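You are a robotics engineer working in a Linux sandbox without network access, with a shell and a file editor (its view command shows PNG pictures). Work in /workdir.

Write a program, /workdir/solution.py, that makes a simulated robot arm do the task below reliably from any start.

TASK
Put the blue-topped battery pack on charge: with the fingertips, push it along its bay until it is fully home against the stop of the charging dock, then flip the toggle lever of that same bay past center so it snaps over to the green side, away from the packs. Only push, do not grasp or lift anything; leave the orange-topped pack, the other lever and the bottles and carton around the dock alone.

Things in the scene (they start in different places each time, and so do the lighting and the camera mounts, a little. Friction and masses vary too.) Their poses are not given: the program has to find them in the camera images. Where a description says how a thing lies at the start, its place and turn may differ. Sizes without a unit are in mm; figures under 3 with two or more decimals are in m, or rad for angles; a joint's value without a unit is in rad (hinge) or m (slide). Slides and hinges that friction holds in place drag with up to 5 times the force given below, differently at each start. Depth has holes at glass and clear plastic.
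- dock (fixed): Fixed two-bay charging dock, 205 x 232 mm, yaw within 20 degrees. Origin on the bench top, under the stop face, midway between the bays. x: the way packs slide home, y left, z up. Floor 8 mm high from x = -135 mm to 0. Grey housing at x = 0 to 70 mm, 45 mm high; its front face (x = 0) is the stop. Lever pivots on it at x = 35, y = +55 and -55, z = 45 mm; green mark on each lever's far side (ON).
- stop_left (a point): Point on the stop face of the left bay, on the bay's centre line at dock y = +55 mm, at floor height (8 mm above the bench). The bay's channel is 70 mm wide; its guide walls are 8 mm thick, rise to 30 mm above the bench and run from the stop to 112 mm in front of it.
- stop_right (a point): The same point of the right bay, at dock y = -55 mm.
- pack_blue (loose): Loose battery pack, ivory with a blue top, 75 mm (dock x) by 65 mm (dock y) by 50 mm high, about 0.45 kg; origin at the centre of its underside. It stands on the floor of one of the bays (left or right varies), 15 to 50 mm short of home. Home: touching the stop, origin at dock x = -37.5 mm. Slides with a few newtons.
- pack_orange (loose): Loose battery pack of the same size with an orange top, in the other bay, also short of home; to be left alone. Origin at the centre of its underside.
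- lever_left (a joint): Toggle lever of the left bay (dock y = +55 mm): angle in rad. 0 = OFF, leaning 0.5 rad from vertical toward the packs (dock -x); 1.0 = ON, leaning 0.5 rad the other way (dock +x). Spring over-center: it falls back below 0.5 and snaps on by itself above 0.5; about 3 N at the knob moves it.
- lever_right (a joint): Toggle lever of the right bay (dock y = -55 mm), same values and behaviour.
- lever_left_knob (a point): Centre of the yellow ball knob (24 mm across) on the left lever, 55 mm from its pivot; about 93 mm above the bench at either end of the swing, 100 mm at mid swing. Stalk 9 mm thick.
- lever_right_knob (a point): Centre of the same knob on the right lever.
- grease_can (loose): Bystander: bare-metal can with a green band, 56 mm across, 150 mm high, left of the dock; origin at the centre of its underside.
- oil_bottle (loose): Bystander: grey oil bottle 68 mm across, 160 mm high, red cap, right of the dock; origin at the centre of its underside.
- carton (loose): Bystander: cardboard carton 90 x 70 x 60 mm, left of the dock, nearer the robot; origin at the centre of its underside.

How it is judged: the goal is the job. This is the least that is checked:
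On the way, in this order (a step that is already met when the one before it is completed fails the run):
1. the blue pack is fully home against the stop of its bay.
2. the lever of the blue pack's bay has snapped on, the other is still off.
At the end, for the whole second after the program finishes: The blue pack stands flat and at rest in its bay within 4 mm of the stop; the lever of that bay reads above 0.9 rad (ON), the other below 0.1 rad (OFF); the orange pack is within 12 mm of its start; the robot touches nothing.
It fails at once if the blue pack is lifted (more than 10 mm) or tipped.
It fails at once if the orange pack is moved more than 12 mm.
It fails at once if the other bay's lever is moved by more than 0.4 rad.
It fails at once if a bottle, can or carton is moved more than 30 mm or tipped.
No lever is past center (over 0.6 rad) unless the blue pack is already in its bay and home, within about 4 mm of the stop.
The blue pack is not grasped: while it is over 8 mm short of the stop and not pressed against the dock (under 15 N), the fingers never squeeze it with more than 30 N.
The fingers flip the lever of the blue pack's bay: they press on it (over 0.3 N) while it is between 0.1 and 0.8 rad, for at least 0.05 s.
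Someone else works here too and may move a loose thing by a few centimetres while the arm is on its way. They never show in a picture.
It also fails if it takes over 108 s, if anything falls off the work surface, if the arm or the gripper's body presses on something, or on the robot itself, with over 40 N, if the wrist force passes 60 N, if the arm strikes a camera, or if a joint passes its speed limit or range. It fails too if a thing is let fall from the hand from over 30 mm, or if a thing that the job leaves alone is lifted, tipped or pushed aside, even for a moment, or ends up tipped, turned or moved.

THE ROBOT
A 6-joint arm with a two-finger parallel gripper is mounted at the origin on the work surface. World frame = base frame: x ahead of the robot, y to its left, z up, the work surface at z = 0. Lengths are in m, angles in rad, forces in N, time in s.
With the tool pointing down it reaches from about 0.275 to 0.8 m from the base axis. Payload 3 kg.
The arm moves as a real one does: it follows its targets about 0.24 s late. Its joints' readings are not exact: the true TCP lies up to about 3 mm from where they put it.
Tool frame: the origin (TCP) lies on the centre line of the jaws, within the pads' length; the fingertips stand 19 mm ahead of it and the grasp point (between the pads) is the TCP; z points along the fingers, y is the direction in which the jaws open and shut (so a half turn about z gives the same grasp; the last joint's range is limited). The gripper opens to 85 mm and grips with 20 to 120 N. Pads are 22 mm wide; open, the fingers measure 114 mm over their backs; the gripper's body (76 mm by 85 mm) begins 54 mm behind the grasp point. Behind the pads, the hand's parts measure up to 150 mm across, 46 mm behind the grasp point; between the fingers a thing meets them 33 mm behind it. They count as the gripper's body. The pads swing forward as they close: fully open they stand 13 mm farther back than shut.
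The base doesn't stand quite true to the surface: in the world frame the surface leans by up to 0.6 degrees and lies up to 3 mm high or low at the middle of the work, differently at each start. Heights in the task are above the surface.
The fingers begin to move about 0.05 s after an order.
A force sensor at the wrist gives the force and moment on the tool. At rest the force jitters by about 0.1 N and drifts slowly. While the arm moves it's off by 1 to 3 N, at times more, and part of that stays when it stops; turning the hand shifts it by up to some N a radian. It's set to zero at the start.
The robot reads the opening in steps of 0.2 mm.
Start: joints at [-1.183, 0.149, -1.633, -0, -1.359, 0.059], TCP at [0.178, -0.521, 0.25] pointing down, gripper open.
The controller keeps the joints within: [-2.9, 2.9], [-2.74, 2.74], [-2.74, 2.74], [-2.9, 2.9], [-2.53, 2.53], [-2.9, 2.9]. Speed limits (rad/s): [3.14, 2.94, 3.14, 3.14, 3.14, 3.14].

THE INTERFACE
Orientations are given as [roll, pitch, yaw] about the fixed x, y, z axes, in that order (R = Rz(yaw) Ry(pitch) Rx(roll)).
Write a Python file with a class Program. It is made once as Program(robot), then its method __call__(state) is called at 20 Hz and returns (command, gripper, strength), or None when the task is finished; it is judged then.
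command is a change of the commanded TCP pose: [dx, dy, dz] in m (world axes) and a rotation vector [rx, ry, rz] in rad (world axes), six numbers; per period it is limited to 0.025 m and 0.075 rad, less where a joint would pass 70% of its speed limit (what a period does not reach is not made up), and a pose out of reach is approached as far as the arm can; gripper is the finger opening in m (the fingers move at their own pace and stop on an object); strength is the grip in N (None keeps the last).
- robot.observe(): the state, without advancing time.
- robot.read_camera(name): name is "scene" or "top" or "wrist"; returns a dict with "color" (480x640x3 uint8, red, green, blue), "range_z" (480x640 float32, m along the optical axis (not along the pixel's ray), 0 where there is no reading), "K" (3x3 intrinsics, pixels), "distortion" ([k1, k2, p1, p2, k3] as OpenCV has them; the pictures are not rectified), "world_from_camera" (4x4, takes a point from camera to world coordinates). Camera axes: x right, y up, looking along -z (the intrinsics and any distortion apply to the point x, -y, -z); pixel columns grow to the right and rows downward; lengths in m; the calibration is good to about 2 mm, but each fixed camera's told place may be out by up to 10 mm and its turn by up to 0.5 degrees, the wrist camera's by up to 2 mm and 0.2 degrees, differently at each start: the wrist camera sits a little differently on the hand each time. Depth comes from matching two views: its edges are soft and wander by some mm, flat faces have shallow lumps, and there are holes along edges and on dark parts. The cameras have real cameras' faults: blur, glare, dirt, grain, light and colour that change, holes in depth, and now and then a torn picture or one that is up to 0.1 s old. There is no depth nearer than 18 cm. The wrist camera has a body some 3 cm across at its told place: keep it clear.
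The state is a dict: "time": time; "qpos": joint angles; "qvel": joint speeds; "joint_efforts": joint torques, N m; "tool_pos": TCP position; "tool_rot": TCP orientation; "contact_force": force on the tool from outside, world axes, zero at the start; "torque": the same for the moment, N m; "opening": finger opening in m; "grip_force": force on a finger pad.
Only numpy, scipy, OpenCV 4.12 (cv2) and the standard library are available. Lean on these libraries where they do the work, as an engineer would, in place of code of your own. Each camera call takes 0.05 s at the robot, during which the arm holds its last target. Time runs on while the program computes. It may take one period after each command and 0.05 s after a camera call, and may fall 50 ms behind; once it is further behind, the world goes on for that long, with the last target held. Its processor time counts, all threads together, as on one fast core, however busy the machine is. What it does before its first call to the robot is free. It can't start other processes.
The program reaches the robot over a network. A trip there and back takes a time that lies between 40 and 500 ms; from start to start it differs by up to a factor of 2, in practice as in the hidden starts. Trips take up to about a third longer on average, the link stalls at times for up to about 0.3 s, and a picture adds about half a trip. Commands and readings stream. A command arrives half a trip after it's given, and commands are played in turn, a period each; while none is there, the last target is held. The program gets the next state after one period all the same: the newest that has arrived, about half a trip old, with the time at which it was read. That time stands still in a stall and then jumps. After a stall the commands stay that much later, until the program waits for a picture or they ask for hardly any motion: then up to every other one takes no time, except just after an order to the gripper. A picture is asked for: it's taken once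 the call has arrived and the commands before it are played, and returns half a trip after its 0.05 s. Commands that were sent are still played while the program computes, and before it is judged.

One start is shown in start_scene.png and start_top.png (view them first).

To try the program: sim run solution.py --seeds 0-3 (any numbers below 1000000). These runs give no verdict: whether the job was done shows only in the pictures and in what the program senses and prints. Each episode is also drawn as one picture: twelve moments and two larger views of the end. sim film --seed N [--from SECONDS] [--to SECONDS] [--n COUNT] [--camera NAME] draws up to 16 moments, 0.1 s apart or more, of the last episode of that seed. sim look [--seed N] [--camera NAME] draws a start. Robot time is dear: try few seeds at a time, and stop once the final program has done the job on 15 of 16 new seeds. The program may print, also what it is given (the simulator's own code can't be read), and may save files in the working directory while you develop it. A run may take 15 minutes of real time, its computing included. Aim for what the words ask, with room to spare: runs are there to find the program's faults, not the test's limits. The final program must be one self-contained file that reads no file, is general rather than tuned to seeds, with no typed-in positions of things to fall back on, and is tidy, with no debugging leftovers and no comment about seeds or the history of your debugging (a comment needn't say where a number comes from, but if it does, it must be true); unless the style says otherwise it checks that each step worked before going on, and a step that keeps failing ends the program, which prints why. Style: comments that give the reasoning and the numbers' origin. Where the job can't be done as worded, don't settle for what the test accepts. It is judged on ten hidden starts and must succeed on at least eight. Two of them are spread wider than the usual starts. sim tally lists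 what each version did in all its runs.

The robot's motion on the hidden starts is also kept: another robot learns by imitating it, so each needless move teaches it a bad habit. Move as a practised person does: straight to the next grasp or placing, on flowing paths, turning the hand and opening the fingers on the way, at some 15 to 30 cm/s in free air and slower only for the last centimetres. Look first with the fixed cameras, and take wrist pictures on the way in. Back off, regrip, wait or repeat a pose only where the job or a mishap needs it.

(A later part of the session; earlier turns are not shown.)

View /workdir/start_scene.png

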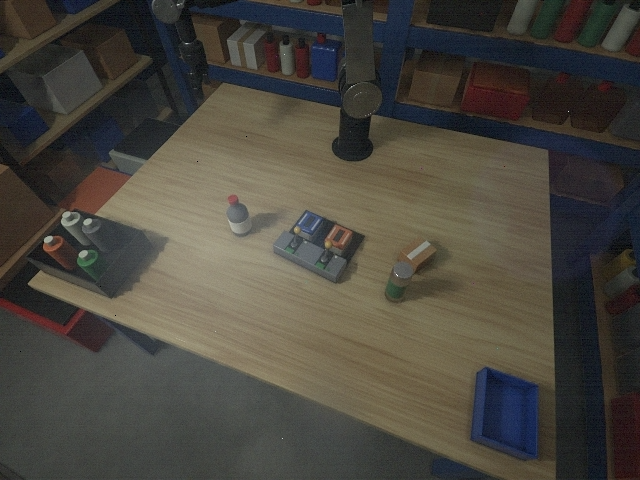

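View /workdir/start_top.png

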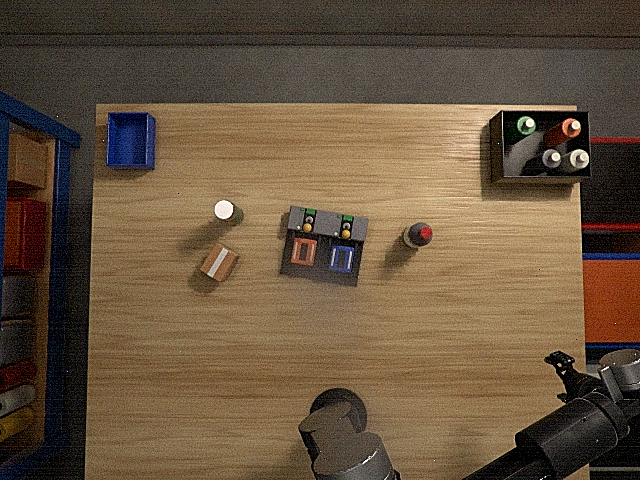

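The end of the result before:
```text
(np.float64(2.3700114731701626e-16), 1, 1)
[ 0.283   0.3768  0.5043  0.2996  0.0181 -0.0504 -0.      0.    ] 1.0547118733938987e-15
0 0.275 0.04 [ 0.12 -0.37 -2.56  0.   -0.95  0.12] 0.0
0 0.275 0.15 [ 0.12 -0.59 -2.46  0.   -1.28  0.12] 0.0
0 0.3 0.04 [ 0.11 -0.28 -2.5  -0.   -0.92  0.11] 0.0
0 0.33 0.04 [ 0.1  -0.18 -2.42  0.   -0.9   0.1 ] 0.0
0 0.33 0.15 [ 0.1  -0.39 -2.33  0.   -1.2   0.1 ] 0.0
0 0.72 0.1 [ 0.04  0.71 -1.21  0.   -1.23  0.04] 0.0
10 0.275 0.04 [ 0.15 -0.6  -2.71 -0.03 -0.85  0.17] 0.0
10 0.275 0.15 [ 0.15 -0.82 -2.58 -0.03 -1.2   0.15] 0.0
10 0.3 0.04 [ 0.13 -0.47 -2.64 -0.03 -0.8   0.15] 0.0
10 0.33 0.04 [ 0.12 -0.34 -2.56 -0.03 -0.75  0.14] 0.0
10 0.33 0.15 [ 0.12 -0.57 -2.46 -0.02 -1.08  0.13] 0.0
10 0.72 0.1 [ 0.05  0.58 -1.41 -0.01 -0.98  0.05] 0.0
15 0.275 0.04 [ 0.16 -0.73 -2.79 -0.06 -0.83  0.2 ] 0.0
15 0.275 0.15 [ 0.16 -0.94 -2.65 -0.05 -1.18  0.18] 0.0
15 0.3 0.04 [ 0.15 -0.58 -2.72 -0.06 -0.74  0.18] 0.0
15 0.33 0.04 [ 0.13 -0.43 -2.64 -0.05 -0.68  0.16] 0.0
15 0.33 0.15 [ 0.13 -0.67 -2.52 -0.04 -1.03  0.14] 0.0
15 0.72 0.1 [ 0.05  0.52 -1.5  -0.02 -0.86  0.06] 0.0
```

```bash
cd /workdir; cat > solution.py <<'E'
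"""Push the blue battery pack home in its bay, then flip that bay's lever to ON.

1. A fixed camera finds the dock (by its shape in depth) and the blue pack's bay.
2. On the way in, one wrist picture gives the stop face and the pack to about 1 mm.
3. The nearly shut fingertips push the pack until the wrist force shows the stop.
4. They rise over the pack, sweep the knob past centre and draw back.
5. A last wrist picture checks the lever and the pack.

Lengths are in m. "Dock coordinates" are the task's: x towards the stop, y left,
z the height above the bench.
"""
import cv2
import numpy as np
from scipy.interpolate import BPoly
from scipy.spatial.transform import Rotation

# Dock, pack and lever, from the task description.
BAY_Y = 0.055
BAY_HALF_WIDTH = 0.035
DOCK_HALF_WIDTH = 0.116
FLOOR_Z, WALL_Z, HOUSING_Z = 0.008, 0.030, 0.045
PACK_LENGTH = 0.075
PACK_TOP_Z = FLOOR_Z + 0.050
PIVOT_X, LEVER_LENGTH, KNOB_RADIUS = 0.035, 0.055, 0.012
HOME_TOLERANCE = 0.004

# The hand leans so that the fingertips lead: only they meet the pack, and the wrist
# camera, which looks 15 degrees back at the fingers, gets the stop face into view.
TILT = np.radians(10)
PAD_HALF_WIDTH, TIP_LENGTH = 0.011, 0.019
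TIP_AHEAD = TIP_LENGTH * np.sin(TILT) + PAD_HALF_WIDTH * np.cos(TILT)  # leading edge from TCP
TIP_BELOW = TIP_LENGTH * np.cos(TILT) - PAD_HALF_WIDTH * np.sin(TILT)
OPENING = 0.006  # a slit widens the pushing face and cradles the knob, but can grasp nothing
STRENGTH = 20.0  # the gripper's least

# TCP places in dock coordinates.
PUSH_Z = 0.026 + TIP_BELOW  # below the pack's middle (33 mm), well clear of the floor
FLIP_Z = 0.081 + TIP_BELOW  # 12 mm under the knob's centre, 23 mm over the pack
HOME_X = -PACK_LENGTH - TIP_AHEAD
# Both views keep what is measured beyond the wrist camera's 18 cm least range.
VIEW_X, VIEW_Z = -0.145, 0.165
CHECK_X, CHECK_Z = -0.035, 0.175
RUN_UP = 0.030  # come down this far behind the pack, in case it is moved after the picture
MIN_RADIUS = 0.29  # nearer the base, the leaning hand takes the elbow close to its limit
FLIP_ANGLE = 0.8  # well past centre (0.5), and the knob's end position is still 10 mm away

PERIOD = 0.05
ARM_LAG = 0.24
FREE_SPEED, NEAR_SPEED, PUSH_SPEED, FLIP_SPEED = 0.30, 0.20, 0.05, 0.07
ACCELERATION = 0.6

# Force news can be 0.8 s late (link plus arm), so the last millimetres are crept, and
# the target never leads the last reported position by more than CREEP_LEAD.
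CREEP_ZONE = 0.003
CREEP_SPEED = 0.004
CREEP_LEAD = 0.004
CREEP_OVERRUN = 0.008
STOP_FORCE = 12.0  # above sliding friction (a few N) plus the sensor's error in motion (3 N)
BLOCKED_FORCE = 25.0
TRIES = 3


class Failure(Exception):
    """The job can't go on; the message says why."""


class BadPicture(Exception):
    """This picture doesn't show what is needed; another may."""


# ---------------------------------------------------------------------- seeing

class Cloud:
    """A picture's coloured points on the workspace, with the bench plane fitted."""

    def __init__(self, frame):
        row, col = np.nonzero(frame["range_z"] > 0)
        if len(row) < 10000:
            raise BadPicture("hardly any depth")
        pixels = np.float32(np.c_[col, row]).reshape(-1, 1, 2)
        uv = cv2.undistortPoints(pixels, np.asarray(frame["K"]),
                                 np.asarray(frame["distortion"])).reshape(-1, 2)
        local = np.c_[uv[:, 0], -uv[:, 1], -np.ones(len(uv))] * frame["range_z"][row, col, None]
        pose = np.asarray(frame["world_from_camera"])
        points = local @ pose[:3, :3].T + pose[:3, 3]
        x, y, z = points.T
        keep = (x > 0.2) & (x < 0.9) & (abs(y) < 0.45) & (z > -0.04) & (z < 0.2)
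        self.points = points[keep]
        self.colours = frame["color"][row[keep], col[keep]]
        self.plane = self._fit_bench(self.points[::7])
        self.heights = self.points[:, 2] - self.points[:, :2] @ self.plane[:2] - self.plane[2]

    @staticmethod
    def _fit_bench(points):
        """Plane z = a x + b y + c, grown from the commonest level near z = 0."""
        counts, edges = np.histogram(points[:, 2], np.arange(-0.03, 0.03, 0.004))
        plane = np.array([0.0, 0.0, edges[counts.argmax()] + 0.002])
        design = np.c_[points[:, :2], np.ones(len(points))]
        for band in (0.008, 0.005, 0.004, 0.003):
            near = abs(points[:, 2] - design @ plane) < band
            if near.sum() < 300:
                raise BadPicture("bench not seen")
            plane = np.linalg.lstsq(design[near], points[near, 2], rcond=None)[0]
        return plane


class Dock:
    """The dock's pose on the bench plane."""

    def __init__(self, origin, yaw, plane):
        self.origin, self.yaw, self.plane = np.asarray(origin), yaw, plane
        self.axes = Rotation.from_euler("z", yaw).as_matrix()[:2, :2]

    def world(self, x, y, z):
        xy = self.origin + self.axes @ (x, y)
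        return np.r_[xy, z + xy @ self.plane[:2] + self.plane[2]]

    def local(self, cloud):
        x, y = ((cloud.points[:, :2] - self.origin) @ self.axes).T
        return x, y, cloud.heights

    def along(self, point):
        return (point[:2] - self.origin) @ self.axes[:, 0]

    @property
    def forward(self):
        return self.world(1, 0, 0) - self.world(0, 0, 0)

    @property
    def hand(self):
        """Fingers down and leaning, jaws across the bay, camera on the housing's side."""
        return Rotation.from_euler("xyz", [np.pi, -TILT, self.yaw])


def dock_relief(x, y):
    """The dock's height at (x, y), and a weight that is 0 where a pack or lever may be."""
    off_bay = abs(abs(y) - BAY_Y)
    on_dock = abs(y) < DOCK_HALF_WIDTH
    height = np.zeros_like(x)
    height[on_dock & (x > -0.135) & (x < 0)] = FLOOR_Z
    height[(x > -0.112) & (x < 0) & (abs(off_bay - BAY_HALF_WIDTH - 0.004) < 0.004)] = WALL_Z
    height[on_dock & (x >= 0) & (x < 0.070)] = HOUSING_Z
    weight = (x > -0.160) & (x < 0.095) & (abs(y) < 0.140)  # with a rim of bare bench
    weight[(x < 0) & (off_bay < BAY_HALF_WIDTH)] = False
    weight[(x > -0.010) & (off_bay < 0.016)] = False
    # A pack 15 to 50 mm short of home always covers this part of its bay.
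    always_pack = (x > -0.085) & (x < -0.055) & (off_bay < 0.030)
    height[always_pack] = PACK_TOP_Z
    return height, np.float64(weight | always_pack)


def find_dock(cloud):
    """Match the dock's relief to a height map over all places and yaws; needs no colour."""
    cell = 0.005
    grid = [np.arange(0.2, 0.9, cell), np.arange(-0.45, 0.45, cell)]
    xy = cloud.points[:, :2].T
    counts = np.histogram2d(*xy, grid)[0]
    sums = np.histogram2d(*xy, grid, weights=np.clip(cloud.heights, 0, 0.07))[0]
    relief, seen = sums / np.maximum(counts, 1), counts > 0

    def correlate(image, kernel):
        return cv2.filter2D(np.float32(image), -1, np.float32(kernel),
                            borderType=cv2.BORDER_CONSTANT)

    u, v = np.mgrid[-42:43, -42:43] * cell
    fits = []
    for yaw in np.radians(np.arange(-36, 37, 4)):
        c, s = np.cos(yaw), np.sin(yaw)
        height, weight = dock_relief(c * u + s * v, c * v - s * u)
        cover = correlate(seen, weight)
        error = (correlate(relief ** 2, weight) - 2 * correlate(relief, weight * height)
                 + correlate(seen, weight * height ** 2)) / np.maximum(cover, 1)
        error[cover < 0.5 * weight.sum()] = np.inf
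        i, j = np.unravel_index(error.argmin(), error.shape)
        fits.append((error[i, j], grid[0][i] + cell / 2, grid[1][j] + cell / 2, yaw))
    error, x, y, yaw = min(fits)
    if error > 0.013 ** 2:  # the dock matches to about 7 mm rms, bare bench to about 25 mm
        raise BadPicture("dock not found")
    return Dock((x, y), yaw, cloud.plane)


def refine_dock(cloud, rough):
    """The stop face gives x and yaw, the housing's two ends give y."""
    x, y, z = rough.local(cloud)
    # Seen from the packs' side, the stop is the only wide face this near the origin.
    band = (z > 0.016) & (z < 0.038) & (abs(x) < 0.04) & (abs(y) < 0.11)
    fx, fy = x[band], y[band]
    edges = np.arange(-0.03, 0.03, 0.003)
    slopes = np.arange(-0.12, 0.121, 0.01)
    votes = np.array([np.histogram(fx - slope * fy, edges)[0] for slope in slopes])
    i, j = np.unravel_index(votes.argmax(), votes.shape)
    line = (slopes[i], edges[j] + 0.0015)
    for _ in range(3):
        on_face = abs(fx - np.polyval(line, fy)) < 0.0035
        if on_face.sum() < 200 or np.ptp(fy[on_face]) < 0.12:
            raise BadPicture("stop face not seen")
        line = np.polyfit(fy[on_face], fx[on_face], 1)
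    dock = Dock(rough.world(line[1], 0, 0)[:2], rough.yaw - np.arctan(line[0]), cloud.plane)

    x, y, z = dock.local(cloud)
    top = (abs(z - HOUSING_Z) < 0.004) & (x > 0.003) & (x < 0.030) & (abs(y) < 0.145)
    if top.sum() < 500:
        raise BadPicture("housing not seen")
    right, left = np.percentile(y[top], [0.5, 99.5])
    if abs(left - right - 2 * DOCK_HALF_WIDTH) > 0.014:
        raise BadPicture("housing's ends not seen")
    dock = Dock(dock.world(0, (left + right) / 2, 0)[:2], dock.yaw, cloud.plane)
    # The bench is within 3 mm and 0.6 degrees of z = 0; more means a stale picture.
    if abs(dock.world(0, 0, 0)[2]) > 0.012:
        raise BadPicture("bench at the wrong height")
    return dock


def pack_top(x, y, z, bay_y):
    return ((abs(z - PACK_TOP_Z) < 0.006) & (x > -0.18) & (x < 0.004)
            & (abs(y - bay_y) < BAY_HALF_WIDTH))


def blue_bay(cloud, dock):
    """Dock y of the bay with the bluer pack; comparing the two cancels the light's tint."""
    xyz = dock.local(cloud)
    blueness = []
    for bay_y in (BAY_Y, -BAY_Y):
        colours = cloud.colours[pack_top(*xyz, bay_y)]
        if len(colours) < 60:
            raise BadPicture("a pack is not seen")
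        red, _, blue = colours.mean(axis=0)
        blueness.append((blue - red) / (blue + red + 1))
    if abs(blueness[0] - blueness[1]) < 0.1:
        raise BadPicture("can't tell the packs apart")
    return BAY_Y if blueness[0] > blueness[1] else -BAY_Y


def pack_gap(cloud, dock, bay_y):
    """Distance from the stop to the pack's front edge, which the fingers never hide."""
    x, y, z = dock.local(cloud)
    top = pack_top(x, y, z, bay_y)
    if top.sum() < 500:
        raise BadPicture("blue pack not seen")
    # In depth the top measures 71 mm, not 75: its edges read 2 mm short.
    return -np.percentile(x[top], 99) - 0.002


def lever_is_on(cloud, dock, bay_y):
    """The knob rests 26 mm to one side of its pivot or the other."""
    x, y, z = dock.local(cloud)
    knob = (z > 0.080) & (z < 0.120) & (abs(x - PIVOT_X) < 0.05) & (abs(y - bay_y) < 0.025)
    if knob.sum() < 50:
        raise BadPicture("knob not seen")
    return np.median(x[knob]) > PIVOT_X


def flip_x(angle):
    """TCP x at which the pads' edge touches the knob of a lever at this angle."""
    return PIVOT_X + LEVER_LENGTH * np.sin(angle - 0.5) - KNOB_RADIUS - PAD_HALF_WIDTH


# ---------------------------------------------------------------------- moving

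def curve(speed, *controls):
    """A Bezier curve as rows of (x, y, z, speed limit)."""
    points = BPoly(np.array(controls)[:, None, :], [0, 1])(np.linspace(0, 1, 60))
    return np.c_[points, np.full(len(points), speed)]


def timed(curves):
    """One target per period along the joined curves, from rest to rest."""
    path = np.vstack(curves)
    path = path[np.r_[True, np.linalg.norm(np.diff(path[:, :3], axis=0), axis=1) > 1e-7]]
    points, speed = path[:, :3], path[:, 3]
    if len(points) < 3:
        return points[-1:]
    steps = np.diff(points, axis=0)
    lengths = np.linalg.norm(steps, axis=1)
    turns = np.linalg.norm(np.diff(steps / lengths[:, None], axis=0), axis=1)
    curvature = np.maximum(turns / lengths[1:], 1e-6)
    speed[1:-1] = np.minimum(speed[1:-1], np.sqrt(ACCELERATION / curvature))
    speed[[0, -1]] = 0
    # v^2 may change by no more than 2 a s, either way along the path.
    budget = 2 * ACCELERATION * np.r_[0, np.cumsum(lengths)]
    speed = np.sqrt(np.min(speed ** 2 + abs(budget[:, None] - budget), axis=1))
    times = np.r_[0, np.cumsum(2 * lengths / (speed[1:] + speed[:-1]))]
    ticks = np.linspace(0, times[-1], int(np.ceil(times[-1] / PERIOD)) + 1)[1:]
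    return np.column_stack([np.interp(ticks, times, axis) for axis in points.T])


class Program:
    """The job is a generator that yields one command per period."""

    def __init__(self, robot):
        self.robot = robot
        self.job = self.run()
        self.state = None
        self.position = self.rotation = None  # the commanded TCP pose
        self.force_zero = np.zeros(3)
        self.dock = self.bay_y = None

    def __call__(self, state):
        self.state = state
        try:
            return next(self.job, None)
        except Failure as failure:
            print("Stopped:", failure)
            return None

    def step(self, position, turn=(0.0, 0.0, 0.0)):
        command = np.r_[position - self.position, turn]
        self.position = position
        return command, OPENING, STRENGTH

    def force(self):
        return np.asarray(self.state["contact_force"]) - self.force_zero

    def follow(self, *curves, rotation=None, guarded=False):
        """Run along the curves, turning on the way. Returns False if a guarded move is blocked."""
        targets = timed(curves)
        turn = np.zeros(3)
        if rotation is not None:
            turn = (rotation * self.rotation.inv()).as_rotvec()
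            self.rotation = rotation
        shares = np.diff(1 - np.cos(np.linspace(0, np.pi, len(targets) + 1))) / 2
        for target, share in zip(targets, shares):
            if guarded and np.linalg.norm(self.force()) > BLOCKED_FORCE:
                return False
            yield self.step(target, share * turn)
        return True

    def arrive(self):
        """Let the lagging arm finish, so that a stale picture still fits its pose."""
        for _ in range(int(ARM_LAG / PERIOD)):
            yield self.step(self.position)

    def look(self, cameras, interpret):
        """Interpret a picture, taking another only if that one is no good."""
        for camera in cameras:
            try:
                return interpret(Cloud(self.robot.read_camera(camera)))
            except BadPicture as fault:
                print(f"Unusable {camera} picture: {fault}")
        raise Failure(f"no usable picture in {len(cameras)} tries")

    def read_overview(self, cloud):
        dock = find_dock(cloud)
        self.dock, self.bay_y = dock, blue_bay(cloud, dock)

    def read_bay(self, cloud):
        dock = refine_dock(cloud, self.dock)
        self.dock, self.bay_y = dock, blue_bay(cloud, dock)
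        return pack_gap(cloud, dock, self.bay_y)

    def read_result(self, cloud):
        return (lever_is_on(cloud, self.dock, self.bay_y), pack_gap(cloud, self.dock, self.bay_y))

    def at(self, x, z):
        """World point on the centre line of the blue pack's bay."""
        return self.dock.world(x, self.bay_y, z)

    def run(self):
        self.position = np.array(self.state["tool_pos"], float)
        self.rotation = Rotation.from_euler("xyz", self.state["tool_rot"])
        self.look(("top", "scene") * 3, self.read_overview)

        # Stay near the start's height, above the 160 mm bottles, until over the dock.
        view = self.at(VIEW_X, VIEW_Z)
        above = np.r_[view[:2], self.position[2]]
        yield from self.follow(curve(FREE_SPEED, self.position, above, view),
                               rotation=self.dock.hand)
        yield from self.seat_pack()
        yield from self.switch_on()

    def seat_pack(self):
        """From the viewing pose, get the pack home; ends pressing it on the stop."""
        for attempt in range(1, TRIES + 1):
            yield from self.arrive()
            gap = self.look(("wrist",) * 4, self.read_bay)
            self.force_zero = np.asarray(self.robot.observe()["contact_force"])
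            felt_stop = (yield from self.push(gap)) and (yield from self.creep())
            short = HOME_X - self.dock.along(np.asarray(self.state["tool_pos"]))
            # Resistance well before the stop is a jam, and the lever must then stay off.
            if felt_stop and short < HOME_TOLERANCE:
                print(f"Pack home after a push of {gap * 1000:.0f} mm.")
                return
            print(f"Push {attempt}: stop not felt; {short * 1000:.0f} mm short of its place.")
            back = min(self.dock.along(self.position), HOME_X - short) - 0.015
            yield from self.follow(curve(NEAR_SPEED, self.position, self.at(back, PUSH_Z),
                                         self.at(back, FLIP_Z), self.at(VIEW_X, VIEW_Z)))
        raise Failure("the blue pack would not go home, so the lever was left off")

    def push(self, gap):
        """Swoop down behind the pack and slide it to just short of the stop, in one move."""
        end = HOME_X - CREEP_ZONE
        touch = min(HOME_X - gap, end)
        room = np.linalg.norm(self.at(touch, PUSH_Z)[:2]) - MIN_RADIUS
        entry = touch - np.clip(room, 0.012, RUN_UP)
        low = self.at(entry, PUSH_Z + 0.025)
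        level = self.at(touch - 0.006, PUSH_Z)
        return (yield from self.follow(
            curve(NEAR_SPEED, self.position, self.at(entry, FLIP_Z), low),
            curve(NEAR_SPEED, low, self.at(entry, PUSH_Z), level),
            curve(PUSH_SPEED, level, self.at(end, PUSH_Z)),
            rotation=self.dock.hand, guarded=True))

    def creep(self):
        """Edge on until the stop pushes back. Returns False if it never does."""
        deadline = self.state["time"] + 8.0
        while self.state["time"] < deadline:
            if -self.force() @ self.dock.forward > STOP_FORCE:
                return True
            reported = self.dock.along(np.asarray(self.state["tool_pos"]))
            limit = min(reported + CREEP_LEAD, HOME_X + CREEP_OVERRUN)
            advance = np.clip(limit - self.dock.along(self.position), 0, CREEP_SPEED * PERIOD)
            yield self.step(self.position + advance * self.dock.forward)
        return False

    def switch_on(self):
        """From behind the seated pack, flip the lever, draw back and check the result."""
        # Unload the pack before rising, so that friction can't lift its rear.
        back = HOME_X - 0.012
        clear = self.at(back, PACK_TOP_Z + TIP_BELOW)
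        near = self.at(flip_x(0.0) - 0.008, FLIP_Z)
        approach = [curve(NEAR_SPEED, self.position, self.at(back, PUSH_Z), clear),
                    curve(NEAR_SPEED, clear, self.at(back, FLIP_Z), self.at(HOME_X + 0.02, FLIP_Z),
                          near)]
        for attempt in range(1, TRIES + 1):
            over = self.at(flip_x(FLIP_ANGLE), FLIP_Z)
            away = self.at(flip_x(FLIP_ANGLE), FLIP_Z + 0.03)
            free = yield from self.follow(*approach, curve(FLIP_SPEED, near, over))
            yield from self.follow(curve(NEAR_SPEED, over, away, self.at(CHECK_X, CHECK_Z)))
            yield from self.arrive()
            lever_on, gap = self.look(("wrist",) * 4, self.read_result)
            if gap > HOME_TOLERANCE:
                raise Failure(f"the blue pack now stands {gap * 1000:.0f} mm from the stop")
            if lever_on:
                print(f"Done: lever on, pack {gap * 1000:.1f} mm from the stop as seen.")
                return
            print(f"Flip {attempt}: the lever is still off.")
            approach = [curve(NEAR_SPEED, self.position, self.at(CHECK_X - 0.015, FLIP_Z), near)]
        raise Failure("the lever would not stay on")
E
sed -i 's/free = yield from self.follow(\*approach/yield from self.follow(*approach/' solution.py
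cat > tail.py <<'E'

import pickle,time
_P=Program
class _R:
    def __init__(s,r): s.r=r; s.f=[]
    def observe(s): return s.r.observe()
    def read_camera(s,n):
        f=s.r.read_camera(n); s.f.append((n,f)); return f
class Program(_P):
    def __init__(s,r): super().__init__(_R(r)); s.log=[]; s.ev=[]
    def read_overview(s,c):
        super().read_overview(c); x,y,z=s.dock.local(c); s.d0=s.dock
        s.pt=c.points[pack_top(x,y,z,s.bay_y)].mean(0); print('top',s.dock.origin.round(3),round(s.dock.yaw,2),s.bay_y,'gap %.1f'%(-1000*(s.dock.along(s.pt)+.0375)))
    def read_bay(s,c):
        g=super().read_bay(c); print('wrist',s.dock.origin.round(4),round(s.dock.yaw,3),s.bay_y,'gap %.1f'%(g*1e3),'z',s.dock.world(0,0,0)[2].round(4)); return g
    def creep(s):
        t=s.state['time']; r=yield from super().creep(); print('creep %.2fs meas %.1f cmd %.1f'%(s.state['time']-t,1e3*(s.dock.along(s.state['tool_pos'])-HOME_X),1e3*(s.dock.along(s.position)-HOME_X))); return r
    def __call__(s,st):
        c=super().__call__(st); s.log.append((st,s.position.copy()))
        if c is None: pickle.dump(dict(log=s.log,f=s.robot.f,dock=(s.dock.origin,s.dock.yaw,s.dock.plane,s.bay_y),f0=s.force_zero),open('/workdir/d/r_%.3f_%.3f.pkl'%tuple(s.d0.origin),'wb'))
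        return c
E
cat > t2.py <<'E'
from solution import *
import glob,pickle,time
for p in sorted(glob.glob('d/p_*')+glob.glob('d/w_*')):
    d=pickle.load(open(p,'rb')); t=time.process_time(); c=Cloud(d['top']); D=find_dock(c); print(D.origin,D.yaw,blue_bay(c,D),time.process_time()-t)
    for n in('w0','w1'):
        if n in d:
            t=time.process_time();c=Cloud(d[n]);E=refine_dock(c,D);b=blue_bay(c,E);print('  ',E.origin,E.yaw,b,pack_gap(c,E,b),lever_is_on(c,E,b),time.process_time()-t)
E
python3 t2.py && cat solution.py tail.py > dev.py && sim run dev.py --seeds 5-6
```

```text
[ 0.6275 -0.0925] 0.06981317007977318 -0.055 0.4845762899999999
[0.6225 0.1725] 0.2792526803190927 -0.055 0.49873038999999997
[0.6375 0.0475] -0.2792526803190927 -0.055 0.4859782599999998
[ 0.6475 -0.0025] -0.3490658503988659 -0.055 0.4800053900000001
[0.6075 0.0775] -0.20943951023931956 -0.055 0.4810654099999998
   [0.60458134 0.08082398] -0.1781198014214294 -0.055 0.022118323227055918 False 0.14569408000000017
   [0.60466714 0.08034554] -0.1777221962412158 -0.055 0.022531646715519424 False 0.19366598999999995
[ 0.5825 -0.0125] -0.06981317007977318 0.055 0.5899999000000005
   [ 0.58285974 -0.00853521] -0.08130966892006118 0.055 0.015422873130454264 False 0.14395974000000056
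   [ 0.58277569 -0.0085209 ] -0.08121229006169049 0.055 0.015333319254326157 False 0.20815060999999968
[0.5475 0.0075] -0.2792526803190927 -0.055 0.57495063
   [0.55286086 0.00983325] -0.27113620385038745 -0.055 0.01984269919796193 False 0.14180495000000004
   [0.55293154 0.0095786 ] -0.27364304657406713 -0.055 0.01979081264247709 False 0.20659227999999974
[0.4975 0.1125] -0.13962634015954636 0.055 0.5797253700000002
   [0.49586316 0.1132532 ] -0.1447634624010539 0.055 0.04780220711270095 False 0.13516604000000054
   [0.49601119 0.11367782] -0.14237233854150283 0.055 0.048019883724751744 False 0.20680586999999928
seed 5: ran (15.12 s, 0.16 s of it while the program computed)
  peaks (forces smoothed over 0.04 s; joint_speed as a share of its limit): {'wrist_N': 51.57, 'joint_speed': 0.34}
  printed:
    top [0.498 0.113] -0.14 0.055 gap 49.6
    wrist [0.4959 0.1137] -0.142 0.055 gap 47.7 z 0.0003
    creep 2.77s meas 1.2 cmd 5.2
    Pack home after a push of 48 mm.
    Done: lever on, pack -1.9 mm from the stop as seen.
seed 6: ran (14.67 s, 0.16 s of it while the program computed)
  peaks (forces smoothed over 0.04 s; joint_speed as a share of its limit): {'wrist_N': 36.22, 'joint_speed': 0.26}
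  printed:
    top [ 0.583 -0.012] -0.07 0.055 gap 15.6
    wrist [ 0.583  -0.0082] -0.08 0.055 gap 15.6 z 0.0046
    creep 3.25s meas 2.6 cmd 6.5
    Pack home after a push of 16 mm.
    Done: lever on, pack -2.1 mm from the stop as seen.
seed 5 drawn, picture: /workdir/pics/film_10_5.png
seed 6 drawn, picture: /workdir/pics/film_10_6.png
2 run
```

```bash
cd /workdir; cat > f.py <<'E'
from solution import *
import glob,pickle,sys
np.set_printoptions(precision=1,suppress=True,linewidth=170)
for p in sys.argv[1:]:
    d=pickle.load(open(p,'rb')); D=Dock(*d['dock'][:3]); print(p)
    for i,(st,c) in enumerate(d['log']):
        P=st['tool_pos']; F=st['contact_force']-d['f0']
        if P[2]<.11 and i%2==0: print(i,'%.2f cmd %.1f %.1f meas %.2f %.1f'%(st['time'],1e3*(D.along(c)-HOME_X),c[2]*1e3,1e3*(D.along(P)-HOME_X),P[2]*1e3),np.r_[F[:2]@D.axes,F[2]])
E
python3 f.py d/r_*
```

View /workdir/pics/film_10_5.png

```text
d/r_0.498_0.113.pkl
90 6.12 cmd -40.2 44.1 meas -70.59 105.1 [ 0.1  0.9 -0.7]
92 6.18 cmd -35.2 44.1 meas -72.82 92.9 [ 0.4 -0.7  0.1]
94 6.24 cmd -30.3 44.0 meas -74.04 82.7 [-0.7  0.5 -0.5]
96 6.42 cmd -25.4 44.0 meas -73.06 58.8 [ 0.1  0.6 -0.3]
98 6.50 cmd -20.5 44.0 meas -71.22 49.8 [ 0.5 -0.3 -1. ]
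100 6.60 cmd -15.6 44.0 meas -65.08 44.9 [-0.2  0.4 -0.6]
102 6.66 cmd -10.7 44.0 meas -60.00 44.5 [1.2 0.5 0.5]
104 6.74 cmd -5.8 44.0 meas -53.35 44.8 [-0.3 -0.5  0.5]
106 6.84 cmd -3.0 44.0 meas -46.96 44.9 [-6.9  0.5  0.8]
108 6.99 cmd -3.0 44.0 meas -38.64 44.9 [-1.8  0.6  0.3]
110 7.08 cmd -3.0 44.0 meas -34.14 44.9 [-2.  -0.1 -0. ]
112 7.19 cmd -3.0 44.0 meas -28.67 44.8 [-3.2  0.3  2.9]
114 7.32 cmd -3.0 44.0 meas -22.54 44.8 [-3.   0.2  2.9]
116 7.42 cmd -3.0 44.0 meas -17.72 44.8 [-3.2 -0.2  3.7]
118 7.50 cmd -3.0 44.0 meas -13.65 44.8 [-2.4  0.2  3.9]
120 7.58 cmd -3.0 44.0 meas -10.07 44.7 [-2.9 -0.1  3. ]
122 7.67 cmd -2.8 44.0 meas -6.20 44.6 [-3.   0.2  3.4]
124 7.80 cmd -2.4 44.0 meas -4.05 44.4 [-3.1  0.4  4. ]
126 7.91 cmd -2.0 44.0 meas -3.47 44.4 [-2.7  0.1  2.8]
128 8.02 cmd -1.6 44.0 meas -3.23 44.4 [-2.7  0.2  2.3]
130 8.11 cmd -1.2 44.0 meas -3.14 44.4 [-2.5  0.   2. ]
132 8.20 cmd -0.8 44.0 meas -3.08 44.5 [-2.7  0.   1.9]
134 8.31 cmd -0.4 44.0 meas -3.03 44.5 [-2.5 -0.1  1.7]
136 8.41 cmd 0.0 44.0 meas -2.98 44.5 [-2.5  0.   1.4]
138 8.51 cmd 0.4 44.0 meas -2.78 44.5 [-2.4  0.2  1.2]
140 8.58 cmd 0.8 44.0 meas -2.56 44.5 [-2.2  0.4  1.2]
142 8.66 cmd 1.2 44.0 meas -2.28 44.5 [-2.3  0.3  1.1]
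144 8.76 cmd 1.6 44.0 meas -1.91 44.5 [-2.1  0.2  1.2]
146 8.81 cmd 2.0 44.0 meas -1.71 44.5 [-2.2  0.4  1.2]
148 8.91 cmd 2.4 44.0 meas -1.33 44.5 [-2.3  0.2  1.1]
150 9.11 cmd 2.8 44.0 meas -0.35 44.5 [-2.2  0.4  0.9]
152 9.21 cmd 3.2 44.0 meas 0.05 44.5 [-2.   0.3  0.6]
154 9.25 cmd 3.6 44.0 meas 0.20 44.5 [-2.   0.2  0.6]
156 9.38 cmd 4.0 44.0 meas 0.69 44.6 [-2.   0.3  0.4]
158 9.52 cmd 4.4 44.0 meas 0.93 44.4 [-3.8 -1.1  2.9]
160 9.62 cmd 4.8 44.0 meas 1.11 44.4 [-8.9 -1.7  7. ]
162 9.67 cmd 5.2 44.0 meas 1.17 44.3 [-10.9  -2.2   9.2]
164 9.81 cmd 2.3 44.2 meas 1.32 44.2 [-17.7  -4.   16. ]
166 9.90 cmd -4.7 47.9 meas 1.43 44.2 [-22.5  -5.2  21. ]
168 10.00 cmd -10.0 57.9 meas 1.46 44.2 [-24.6  -4.5  22.4]
170 10.10 cmd -12.0 72.9 meas 1.53 44.1 [-27.5  -4.4  25.6]
172 10.22 cmd -10.5 83.7 meas 1.61 44.1 [-30.6  -4.5  28.6]
174 10.31 cmd -3.9 91.1 meas 1.69 44.1 [-33.5  -4.4  31.3]
176 10.38 cmd 9.8 96.1 meas 1.72 44.1 [-35.5  -4.5  33.2]
178 10.49 cmd 28.9 98.3 meas 1.76 44.1 [-37.6  -4.3  35.5]
180 10.60 cmd 47.8 98.8 meas 1.76 44.1 [-37.3  -4.2  35.3]
182 10.70 cmd 61.5 98.9 meas 1.43 44.9 [-13.4   2.4  -5.6]
184 10.81 cmd 69.8 98.8 meas -0.18 50.8 [ 0.9  0.8 -1.2]
186 10.91 cmd 76.7 98.8 meas -3.82 62.3 [-0.6  0.1  0.2]
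188 11.00 cmd 83.6 98.8 meas -6.35 73.1 [0.2 0.6 1. ]
190 11.07 cmd 90.5 98.8 meas -8.37 78.6 [-0.   0.4  0.2]
192 11.21 cmd 97.4 98.8 meas -1.84 89.8 [-0.6  0.2 -0.5]
194 11.32 cmd 104.3 98.8 meas 14.68 98.8 [-0.3  1.   0.4]
196 11.41 cmd 111.1 98.8 meas 29.80 101.5 [0.  0.2 0.5]
198 11.51 cmd 116.6 98.8 meas 45.33 102.3 [ 0.3  0.4 -0.1]
200 11.62 cmd 117.4 99.6 meas 58.72 102.3 [0.6 0.8 0.8]
202 11.72 cmd 116.6 105.4 meas 68.08 101.3 [-0.1 -0.3  0.4]
204 11.82 cmd 112.6 116.6 meas 75.68 100.3 [-11.4   0.3   9.6]
206 11.91 cmd 102.9 131.4 meas 81.58 99.7 [-6.2 -1.2  5. ]
208 12.02 cmd 89.5 146.2 meas 89.82 99.8 [-3.6 -0.7  3.1]
210 12.11 cmd 75.1 159.4 meas 96.79 99.9 [-1.3  0.2  2. ]
212 12.21 cmd 63.6 168.8 meas 104.36 99.8 [-0.3  0.   1.4]
214 12.30 cmd 56.6 174.3 meas 110.61 99.6 [-0.1  0.7  0.3]
216 12.42 cmd 54.1 176.1 meas 114.73 99.6 [0.6 0.2 0.2]
218 12.51 cmd 54.1 176.1 meas 115.43 101.1 [0.4 0.2 0.1]
220 12.61 cmd 54.1 176.1 meas 113.39 104.4 [-0.2  0.4 -1.2]
d/r_0.583_-0.012.pkl
84 5.86 cmd -5.8 48.3 meas -43.80 104.9 [-0.4  0.3 -0.1]
86 5.96 cmd -3.0 48.3 meas -42.52 86.9 [0.1 0.5 0.5]
88 6.05 cmd -3.0 48.3 meas -40.74 73.1 [0.5 0.2 0.7]
90 6.15 cmd -3.0 48.3 meas -39.87 59.6 [-0.5  0.1 -0.7]
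92 6.21 cmd -3.0 48.3 meas -37.98 54.0 [-1.   0.4  0.2]
94 6.31 cmd -3.0 48.3 meas -30.34 50.0 [-0.   0.3 -0.2]
96 6.46 cmd -3.0 48.3 meas -19.00 49.4 [ 0.1  0.1 -0.3]
98 6.58 cmd -3.0 48.3 meas -12.36 49.2 [-2.9 -0.2  0.5]
100 6.63 cmd -3.0 48.3 meas -9.27 49.1 [-0.9 -0.3  0.7]
102 6.75 cmd -2.8 48.3 meas -4.92 49.0 [-1.5  0.8  1.7]
104 6.85 cmd -2.4 48.3 meas -3.39 49.0 [-1.6  0.6  1.8]
106 6.93 cmd -2.0 48.3 meas -2.88 49.0 [-1.6  0.5  1.7]
108 7.04 cmd -1.6 48.3 meas -2.57 49.0 [-1.5  0.2  1.1]
110 7.14 cmd -1.2 48.3 meas -2.56 48.9 [-0.7 -0.5  0.3]
112 7.24 cmd -0.8 48.3 meas -2.49 48.9 [-1.  -0.5  0.5]
114 7.35 cmd -0.4 48.2 meas -2.46 48.9 [-0.9 -0.5  0.5]
116 7.45 cmd -0.0 48.2 meas -2.47 48.9 [-0.9 -0.5  0.5]
118 7.55 cmd 0.4 48.2 meas -2.37 48.9 [-1.2 -0.5  0.6]
120 7.67 cmd 0.8 48.2 meas -2.01 48.9 [-1.3 -0.1  0.8]
122 7.76 cmd 1.2 48.2 meas -1.70 48.9 [-1.2 -0.1  0.7]
124 7.83 cmd 1.6 48.2 meas -1.62 48.9 [-0.8  0.3  0.8]
126 7.92 cmd 2.0 48.2 meas -1.46 48.8 [-1.5 -0.1  1.4]
128 8.07 cmd 2.4 48.2 meas -0.83 48.8 [-1.5  0.4  1. ]
130 8.17 cmd 2.8 48.2 meas -0.38 48.8 [-1.6  0.4  1.5]
132 8.25 cmd 3.2 48.2 meas -0.03 48.8 [-1.5  0.3  1.2]
134 8.35 cmd 3.6 48.2 meas 0.40 48.8 [-1.7  0.1  1.5]
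136 8.45 cmd 4.0 48.2 meas 0.68 48.8 [-1.3  0.6  1.4]
138 8.57 cmd 4.4 48.2 meas 1.03 48.8 [-1.8  0.4  1.7]
140 8.66 cmd 4.8 48.2 meas 1.37 48.8 [-1.7  0.3  1.9]
142 8.73 cmd 5.2 48.2 meas 1.69 48.8 [-1.7  0.3  1.8]
144 8.86 cmd 5.6 48.2 meas 2.23 48.8 [-3.   0.3  2.3]
146 8.97 cmd 6.0 48.2 meas 2.33 48.7 [-4.2  0.2  4.2]
148 9.07 cmd 6.4 48.2 meas 2.43 48.6 [-7.2  0.7  7. ]
150 9.14 cmd 6.5 48.2 meas 2.50 48.6 [-9.1  0.9  8.8]
152 9.26 cmd 5.8 48.2 meas 2.59 48.6 [-12.1   1.3  11.5]
154 9.35 cmd 0.1 49.4 meas 2.64 48.5 [-14.3   1.7  13.9]
156 9.45 cmd -7.0 55.6 meas 2.70 48.5 [-16.9   2.1  16.6]
158 9.57 cmd -11.2 68.6 meas 2.74 48.3 [-18.1   1.2  17. ]
160 9.68 cmd -11.9 82.5 meas 2.79 48.2 [-20.7   1.4  20.1]
162 9.78 cmd -8.3 91.5 meas 2.85 48.2 [-23.    1.6  22.7]
164 9.88 cmd 1.3 97.9 meas 2.89 48.2 [-25.1   1.6  24.8]
166 9.90 cmd 18.0 101.6 meas 2.90 48.2 [-25.5   1.7  25.3]
168 9.98 cmd 37.8 102.8 meas 2.90 48.2 [-25.6   1.6  25.4]
170 10.15 cmd 54.8 103.0 meas 2.57 48.6 [-7.3  3.9  1.9]
172 10.28 cmd 65.9 102.9 meas -0.48 54.0 [ 0.7  0.3 -0.4]
174 10.35 cmd 73.0 102.9 meas -4.73 61.2 [-0.3  0.1 -1.1]
176 10.45 cmd 79.9 102.8 meas -7.72 73.9 [0.7 0.8 0.4]
178 10.48 cmd 86.9 102.8 meas -8.37 77.4 [0.2 1.2 0.5]
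180 10.62 cmd 93.8 102.8 meas -7.17 88.4 [-1.  -0.9 -1.4]
182 10.76 cmd 100.7 102.7 meas 10.30 102.0 [-0.  -0.6  0.2]
184 10.88 cmd 107.6 102.7 meas 26.17 105.8 [ 0.1 -0.3  0.3]
186 10.97 cmd 114.4 102.7 meas 40.99 107.0 [-0.  -0.4  0.4]
188 11.07 cmd 117.4 102.6 meas 53.30 107.3 [-0.2  0.5  0.2]
190 11.18 cmd 117.2 105.6 meas 64.44 107.0 [ 1.  -0.1  0.4]
192 11.28 cmd 115.2 114.3 meas 72.82 105.9 [-0.2 -0.5  0.5]
194 11.31 cmd 108.5 127.6 meas 75.29 105.5 [-6.7  1.3  4.9]
196 11.47 cmd 96.4 143.0 meas 86.01 104.0 [-4.6 -0.2  3.5]
198 11.57 cmd 82.3 157.1 meas 93.82 104.1 [-2.3 -0.   1.7]
200 11.67 cmd 68.8 168.7 meas 101.40 104.1 [-0.3 -0.   0.9]
202 11.68 cmd 59.5 176.1 meas 102.62 104.0 [0.  0.3 0.4]
204 11.77 cmd 55.3 179.3 meas 108.35 103.7 [0.9 0.2 0.3]
206 11.91 cmd 54.1 180.2 meas 114.52 103.4 [ 0.5  0.  -0.2]
208 12.03 cmd 54.1 180.2 meas 115.16 105.2 [0.4 0.3 0.4]
```

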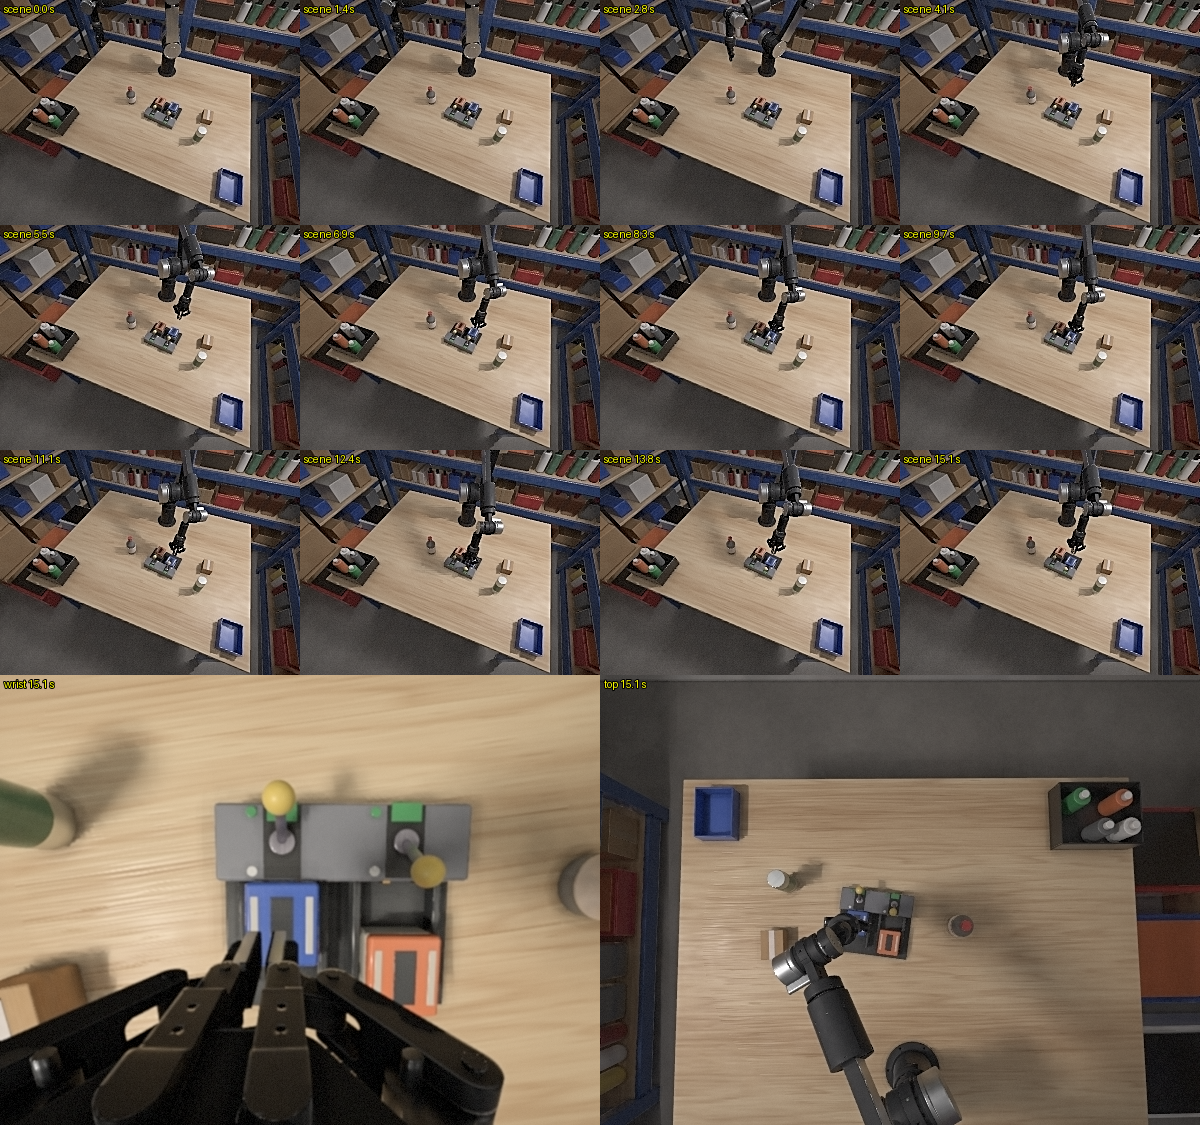

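```bash
cd /workdir; cat > t3.py <<'E'
import numpy as np,glob,pickle,cv2
out=[]
for p in sorted(glob.glob('d/w_*')+glob.glob('d/r_*')):
    d=pickle.load(open(p,'rb')); fs=[d[n] for n in('w0','w1','w2')] if 'w0' in d else [f for n,f in d['f'] if n=='wrist']
    for f in fs:
        H=f['range_z'][260:300,250:305]==0
        top=300-np.argmin(H[::-1],0)
        print(p,np.median(top),top[::3])
    f=fs[0]; c=f['color'][250:310,230:330,::-1]; z=np.repeat(((f['range_z'][250:310,230:330]>0)*255).astype(np.uint8)[...,None],3,2)
    out.append(cv2.resize(np.vstack([c,z]),None,fx=3,fy=3,interpolation=0))
cv2.imwrite('a.png',np.hstack(out))
E
python3 t3.py
```

View /workdir/a.png

```text
d/r_0.498_0.113.pkl 276.0 [276 276 276 276 276 276 276 276 275 276 276 276 276 276 276 276 276 276
 287]
d/r_0.498_0.113.pkl 276.0 [262 300 300 276 276 276 276 276 275 276 276 276 276 275 276 276 276 276
 287]
d/r_0.583_-0.012.pkl 281.0 [281 281 281 281 281 281 281 281 281 281 281 281 281 281 281 280 281 281
 291]
d/r_0.583_-0.012.pkl 281.0 [281 300 263 280 281 280 280 281 280 281 281 281 281 281 281 281 281 281
 289]
d/w_1799213492557.pkl 280.0 [280 280 280 280 279 280 280 279 280 280 280 280 280 279 279 280 279 287
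 290]
d/w_1799213492557.pkl 280.0 [280 280 280 280 280 280 280 280 280 280 280 280 280 280 279 280 280 291
 291]
d/w_1799213492557.pkl 280.0 [280 280 280 280 279 280 280 279 280 280 280 280 280 280 280 280 280 291
 290]
d/w_1799213493662.pkl 281.0 [281 281 281 281 280 280 281 281 281 281 281 281 281 281 280 281 281 281
 292]
d/w_1799213493662.pkl 281.0 [281 281 281 281 281 281 280 280 280 281 281 281 281 281 281 281 281 281
 290]
d/w_1799213493662.pkl 281.0 [281 281 281 281 281 280 280 281 281 281 281 281 281 281 280 280 280 281
 292]
d/w_1799213493810.pkl 277.0 [277 277 277 276 277 277 277 277 277 277 277 277 277 277 277 277 277 277
 288]
d/w_1799213493810.pkl 277.0 [277 277 277 276 276 276 277 277 277 277 277 277 277 277 277 277 277 277
 287]
d/w_1799213493810.pkl 277.0 [277 277 277 277 276 277 276 277 277 277 277 277 277 277 277 277 277 276
 288]
d/w_1799213493898.pkl 276.0 [276 300 300 300 275 276 275 276 276 276 276 276 276 276 276 275 276 275
 286]
d/w_1799213493898.pkl 276.0 [300 274 276 276 276 276 275 275 275 276 276 276 276 275 276 275 275 275
 287]
d/w_1799213493898.pkl 276.0 [276 276 275 276 276 276 276 276 276 276 276 276 276 275 276 276 275 276
 287]
```

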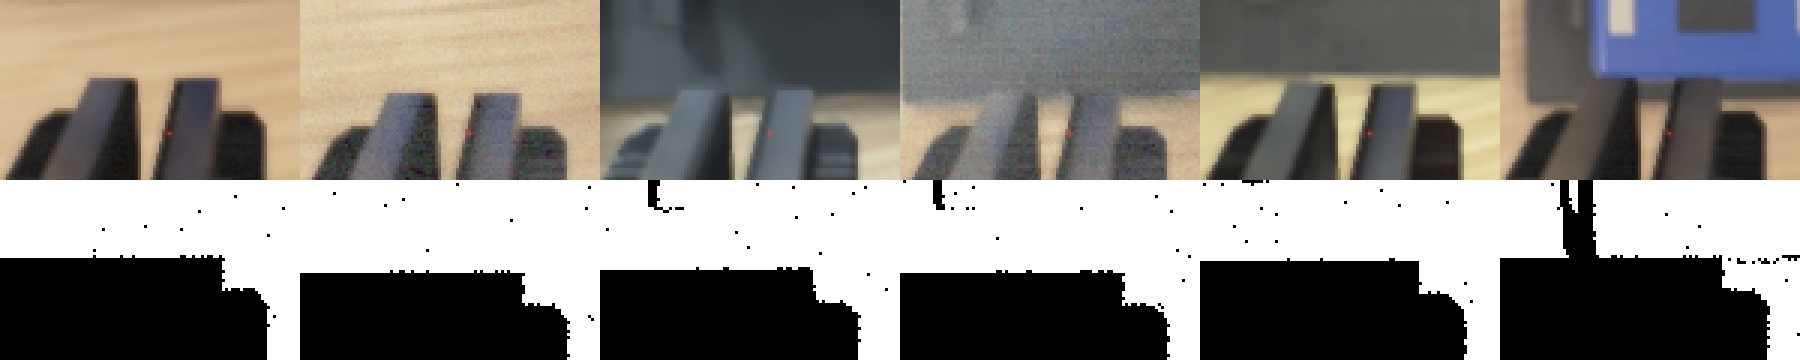

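```bash
cd /workdir; python3 - <<'E'
s=open('solution.py').read()
def rep(a,b):
    global s
    assert s.count(a)==1,a
    s=s.replace(a,b)
rep('''# Force news can be 0.8 s late (link plus arm), so the last millimetres are crept, and
# the target never leads the last reported position by more than CREEP_LEAD.
CREEP_ZONE = 0.003
CREEP_SPEED = 0.004
CREEP_LEAD = 0.004
CREEP_OVERRUN = 0.008
STOP_FORCE = 12.0  # above sliding friction (a few N) plus the sensor's error in motion (3 N)
''','''# Against the stop the wrist force grows by 14 N per mm (measured), and news of it can be
# 1 s late (link plus arm). So the last bit is crept, and past the expected stop the target
# leads the last reported position by at most CREEP_LEAD: about 30 N, whatever the delay.
CREEP_ZONE = 0.0015
CREEP_SPEED = 0.004
CREEP_LEAD = 0.0022
CREEP_OVERRUN = 0.008
STOP_FORCE = 9.0  # above sliding friction (2 to 4 N) plus the sensor's error in motion (3 N)
''')
rep("0.30, 0.20, 0.05, 0.07","0.30, 0.20, 0.05, 0.06")
rep('''class Dock:
''','''def aligned_to_fingertips(frame):
    """Take the wrist camera's mounting error out of its pose, along the pushing direction.

    The fingertips are too near to have depth, so they cut a sharp outline out of the depth
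    picture. If its edge is lower than it should be, the camera sits that much farther ahead.
    """
    first = TIP_ROW - 15
    blank = frame["range_z"][first:TIP_ROW + 15, TIP_COLUMNS] == 0
    edge = first + np.median((~blank).sum(axis=0))
    if abs(edge - TIP_ROW) > 10:  # more than the mount can be out: not the fingertips' edge
        return frame
    pose = np.array(frame["world_from_camera"])
    pose[:3, 3] += pose[:3, 1] * (edge - TIP_ROW) * TIP_RANGE / frame["K"][1][1]
    return {**frame, "world_from_camera": pose}


class Dock:
''')
rep('''
# TCP places''','''# Where a truly mounted wrist camera sees the tips' leading edge (from its told place on the
# hand, checked against where the stop is felt), and how far away.
TIP_ROW, TIP_COLUMNS, TIP_RANGE = 275, slice(255, 298), 0.153

# TCP places''')
rep('''            try:
                return interpret(Cloud(self.robot.read_camera(camera)))
''','''            frame = self.robot.read_camera(camera)
            if camera == "wrist":
                frame = aligned_to_fingertips(frame)
            try:
                return interpret(Cloud(frame))
''')
rep('''    # In depth the top measures 71 mm, not 75: its edges read 2 mm short.
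    return -np.percentile(x[top], 99) - 0.002
''','''    # Over the empty bay the soft edge reads some 2 mm short, which errs on the safe side.
    return -np.percentile(x[top], 99)
''')
rep('''            if -self.force() @ self.dock.forward > STOP_FORCE:
                return True
            reported = self.dock.along(np.asarray(self.state["tool_pos"]))
            limit = min(reported + CREEP_LEAD, HOME_X + CREEP_OVERRUN)
''','''            reported = self.dock.along(np.asarray(self.state["tool_pos"]))
            resistance = -self.force() @ self.dock.forward
            # Late readings may still show the bump of first touching the pack: not the stop.
            at_stop = reported > HOME_X - HOME_TOLERANCE
            if resistance > (STOP_FORCE if at_stop else BLOCKED_FORCE):
                return at_stop
            limit = np.clip(reported + CREEP_LEAD, HOME_X + 0.001, HOME_X + CREEP_OVERRUN)
''')
rep('Returns False if it never does."""','Returns False if it never does, or too early."""')
rep('''            felt_stop = (yield from self.push(gap)) and (yield from self.creep())
            short = HOME_X - self.dock.along(np.asarray(self.state["tool_pos"]))
            # Resistance well before the stop is a jam, and the lever must then stay off.
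            if felt_stop and short < HOME_TOLERANCE:
                print(f"Pack home after a push of {gap * 1000:.0f} mm.")
                return
''','''            if (yield from self.push(gap)) and (yield from self.creep()):
                print(f"Pack home after a push of {gap * 1000:.0f} mm.")
                return
            short = HOME_X - self.dock.along(np.asarray(self.state["tool_pos"]))
''')
open('solution.py','w').write(s)
s=open('tail.py').read()
rep("return r\n","s.tc=len(s.log); return r\n")
rep("        if c is None: p","""        if c is None:
            F=np.array([l[0]['contact_force']-s.force_zero for l in s.log]); X=np.array([s.dock.along(l[0]['tool_pos'])-HOME_X for l in s.log])*1e3; fx=-F@s.dock.forward
            k=np.nonzero((fx>6)&(X>-5))[0]; print('contact at %.1f'%X[k[0]] if len(k) else 'none','slide %.1f'%np.max(fx[(X<-4)&(np.arange(len(X))<k[0])&(np.arange(len(X))>k[0]-45)]),'lever %.1f'%fx[X>50].max(),'q3 %.2f'%min(l[0]['qpos'][2] for l in s.log),'row',[260+np.median((f['range_z'][260:290,255:298]>0).sum(0)) for n,f in s.robot.f if n=='wrist'])
        if c is None: p""")
open('tail.py','w').write(s)
E
cat solution.py tail.py > dev.py && sim run dev.py --seeds 8-13
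```

```text
seed 8: ran (12.59 s, 0.15 s of it while the program computed)
  peaks (forces smoothed over 0.04 s; joint_speed as a share of its limit): {'wrist_N': 24.72, 'joint_speed': 0.28}
  printed:
    top [0.578 0.118] 0.21 0.055 gap 19.4
    wrist [0.5771 0.1266] 0.188 0.055 gap 21.7 z 0.0013
    creep 1.25s meas -0.3 cmd 1.9
    Pack home after a push of 22 mm.
    Done: lever on, pack 0.5 mm from the stop as seen.
    contact at -0.4 slide 1.6 lever 12.4 q3 -2.24 row [np.float64(281.0), np.float64(281.0)]
seed 9: ran (11.77 s, 0.15 s of it while the program computed)
  peaks (forces smoothed over 0.04 s; joint_speed as a share of its limit): {'wrist_N': 37.13, 'joint_speed': 0.26}
  printed:
    top [ 0.528 -0.067] 0.21 0.055 gap 24.6
    wrist [ 0.5189 -0.0721] 0.181 0.055 gap 27.2 z 0.0018
    creep 0.92s meas -1.6 cmd 1.0
    Pack home after a push of 27 mm.
    Done: lever on, pack 2.2 mm from the stop as seen.
    contact at -1.7 slide 2.1 lever 10.9 q3 -2.43 row [np.float64(280.0), np.float64(280.0)]
seed 10: ran (12.44 s, 0.15 s of it while the program computed)
  peaks (forces smoothed over 0.04 s; joint_speed as a share of its limit): {'wrist_N': 17.84, 'joint_speed': 0.19}
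  printed:
    top [ 0.663 -0.142] -0.21 -0.055 gap 38.9
    wrist [ 0.6641 -0.14  ] -0.229 -0.055 gap 37.3 z 0.0004
    creep 1.42s meas -0.4 cmd 1.8
    Pack home after a push of 37 mm.
    Done: lever on, pack 0.3 mm from the stop as seen.
    contact at -0.4 slide 5.2 lever 11.4 q3 -2.03 row [np.float64(281.0), np.float64(281.0)]
seed 11: ran (14.33 s, 0.13 s of it while the program computed)
  peaks (forces smoothed over 0.04 s; joint_speed as a share of its limit): {'wrist_N': 42.06, 'joint_speed': 0.33}
  printed:
    top [ 0.478 -0.007] -0.28 0.055 gap 42.8
    wrist [ 0.4886 -0.0056] -0.31 0.055 gap 46.8 z -0.0013
    creep 2.14s meas 1.7 cmd 3.7
    Pack home after a push of 47 mm.
    Done: lever on, pack -0.7 mm from the stop as seen.
    contact at 1.7 slide 2.5 lever 12.0 q3 -2.45 row [np.float64(282.0), np.float64(282.0)]
seed 12: ran (13.45 s, 0.13 s of it while the program computed)
  peaks (forces smoothed over 0.04 s; joint_speed as a share of its limit): {'wrist_N': 37.23, 'joint_speed': 0.32}
  printed:
    top [0.518 0.168] -0.21 -0.055 gap 19.4
    wrist [0.517  0.1621] -0.214 -0.055 gap 20.6 z 0.0036
    creep 1.67s meas 0.7 cmd 2.9
    Pack home after a push of 21 mm.
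    Done: lever on, pack 0.3 mm from the stop as seen.
    contact at 0.5 slide 1.9 lever 7.3 q3 -2.36 row [np.float64(279.0), np.float64(279.0)]
seed 13: ran (12.33 s, 0.14 s of it while the program computed)
  peaks (forces smoothed over 0.04 s; joint_speed as a share of its limit): {'wrist_N': 33.48, 'joint_speed': 0.27}
  printed:
    top [0.533 0.013] -0.14 -0.055 gap 20.1
    wrist [0.5249 0.0049] -0.156 -0.055 gap 20.3 z 0.0021
    creep 1.17s meas -0.9 cmd 1.0
    Pack home after a push of 20 mm.
    Done: lever on, pack 1.4 mm from the stop as seen.
    contact at -0.9 slide 2.0 lever 10.2 q3 -2.41 row [np.float64(280.0), np.float64(280.0)]
seed 8 drawn, picture: /workdir/pics/film_16_8.png
seed 9 drawn, picture: /workdir/pics/film_16_9.png
seed 10 drawn, picture: /workdir/pics/film_16_10.png
seed 11 drawn, picture: /workdir/pics/film_16_11.png
seed 12 drawn, picture: /workdir/pics/film_16_12.png
seed 13 drawn, picture: /workdir/pics/film_16_13.png
6 run
```

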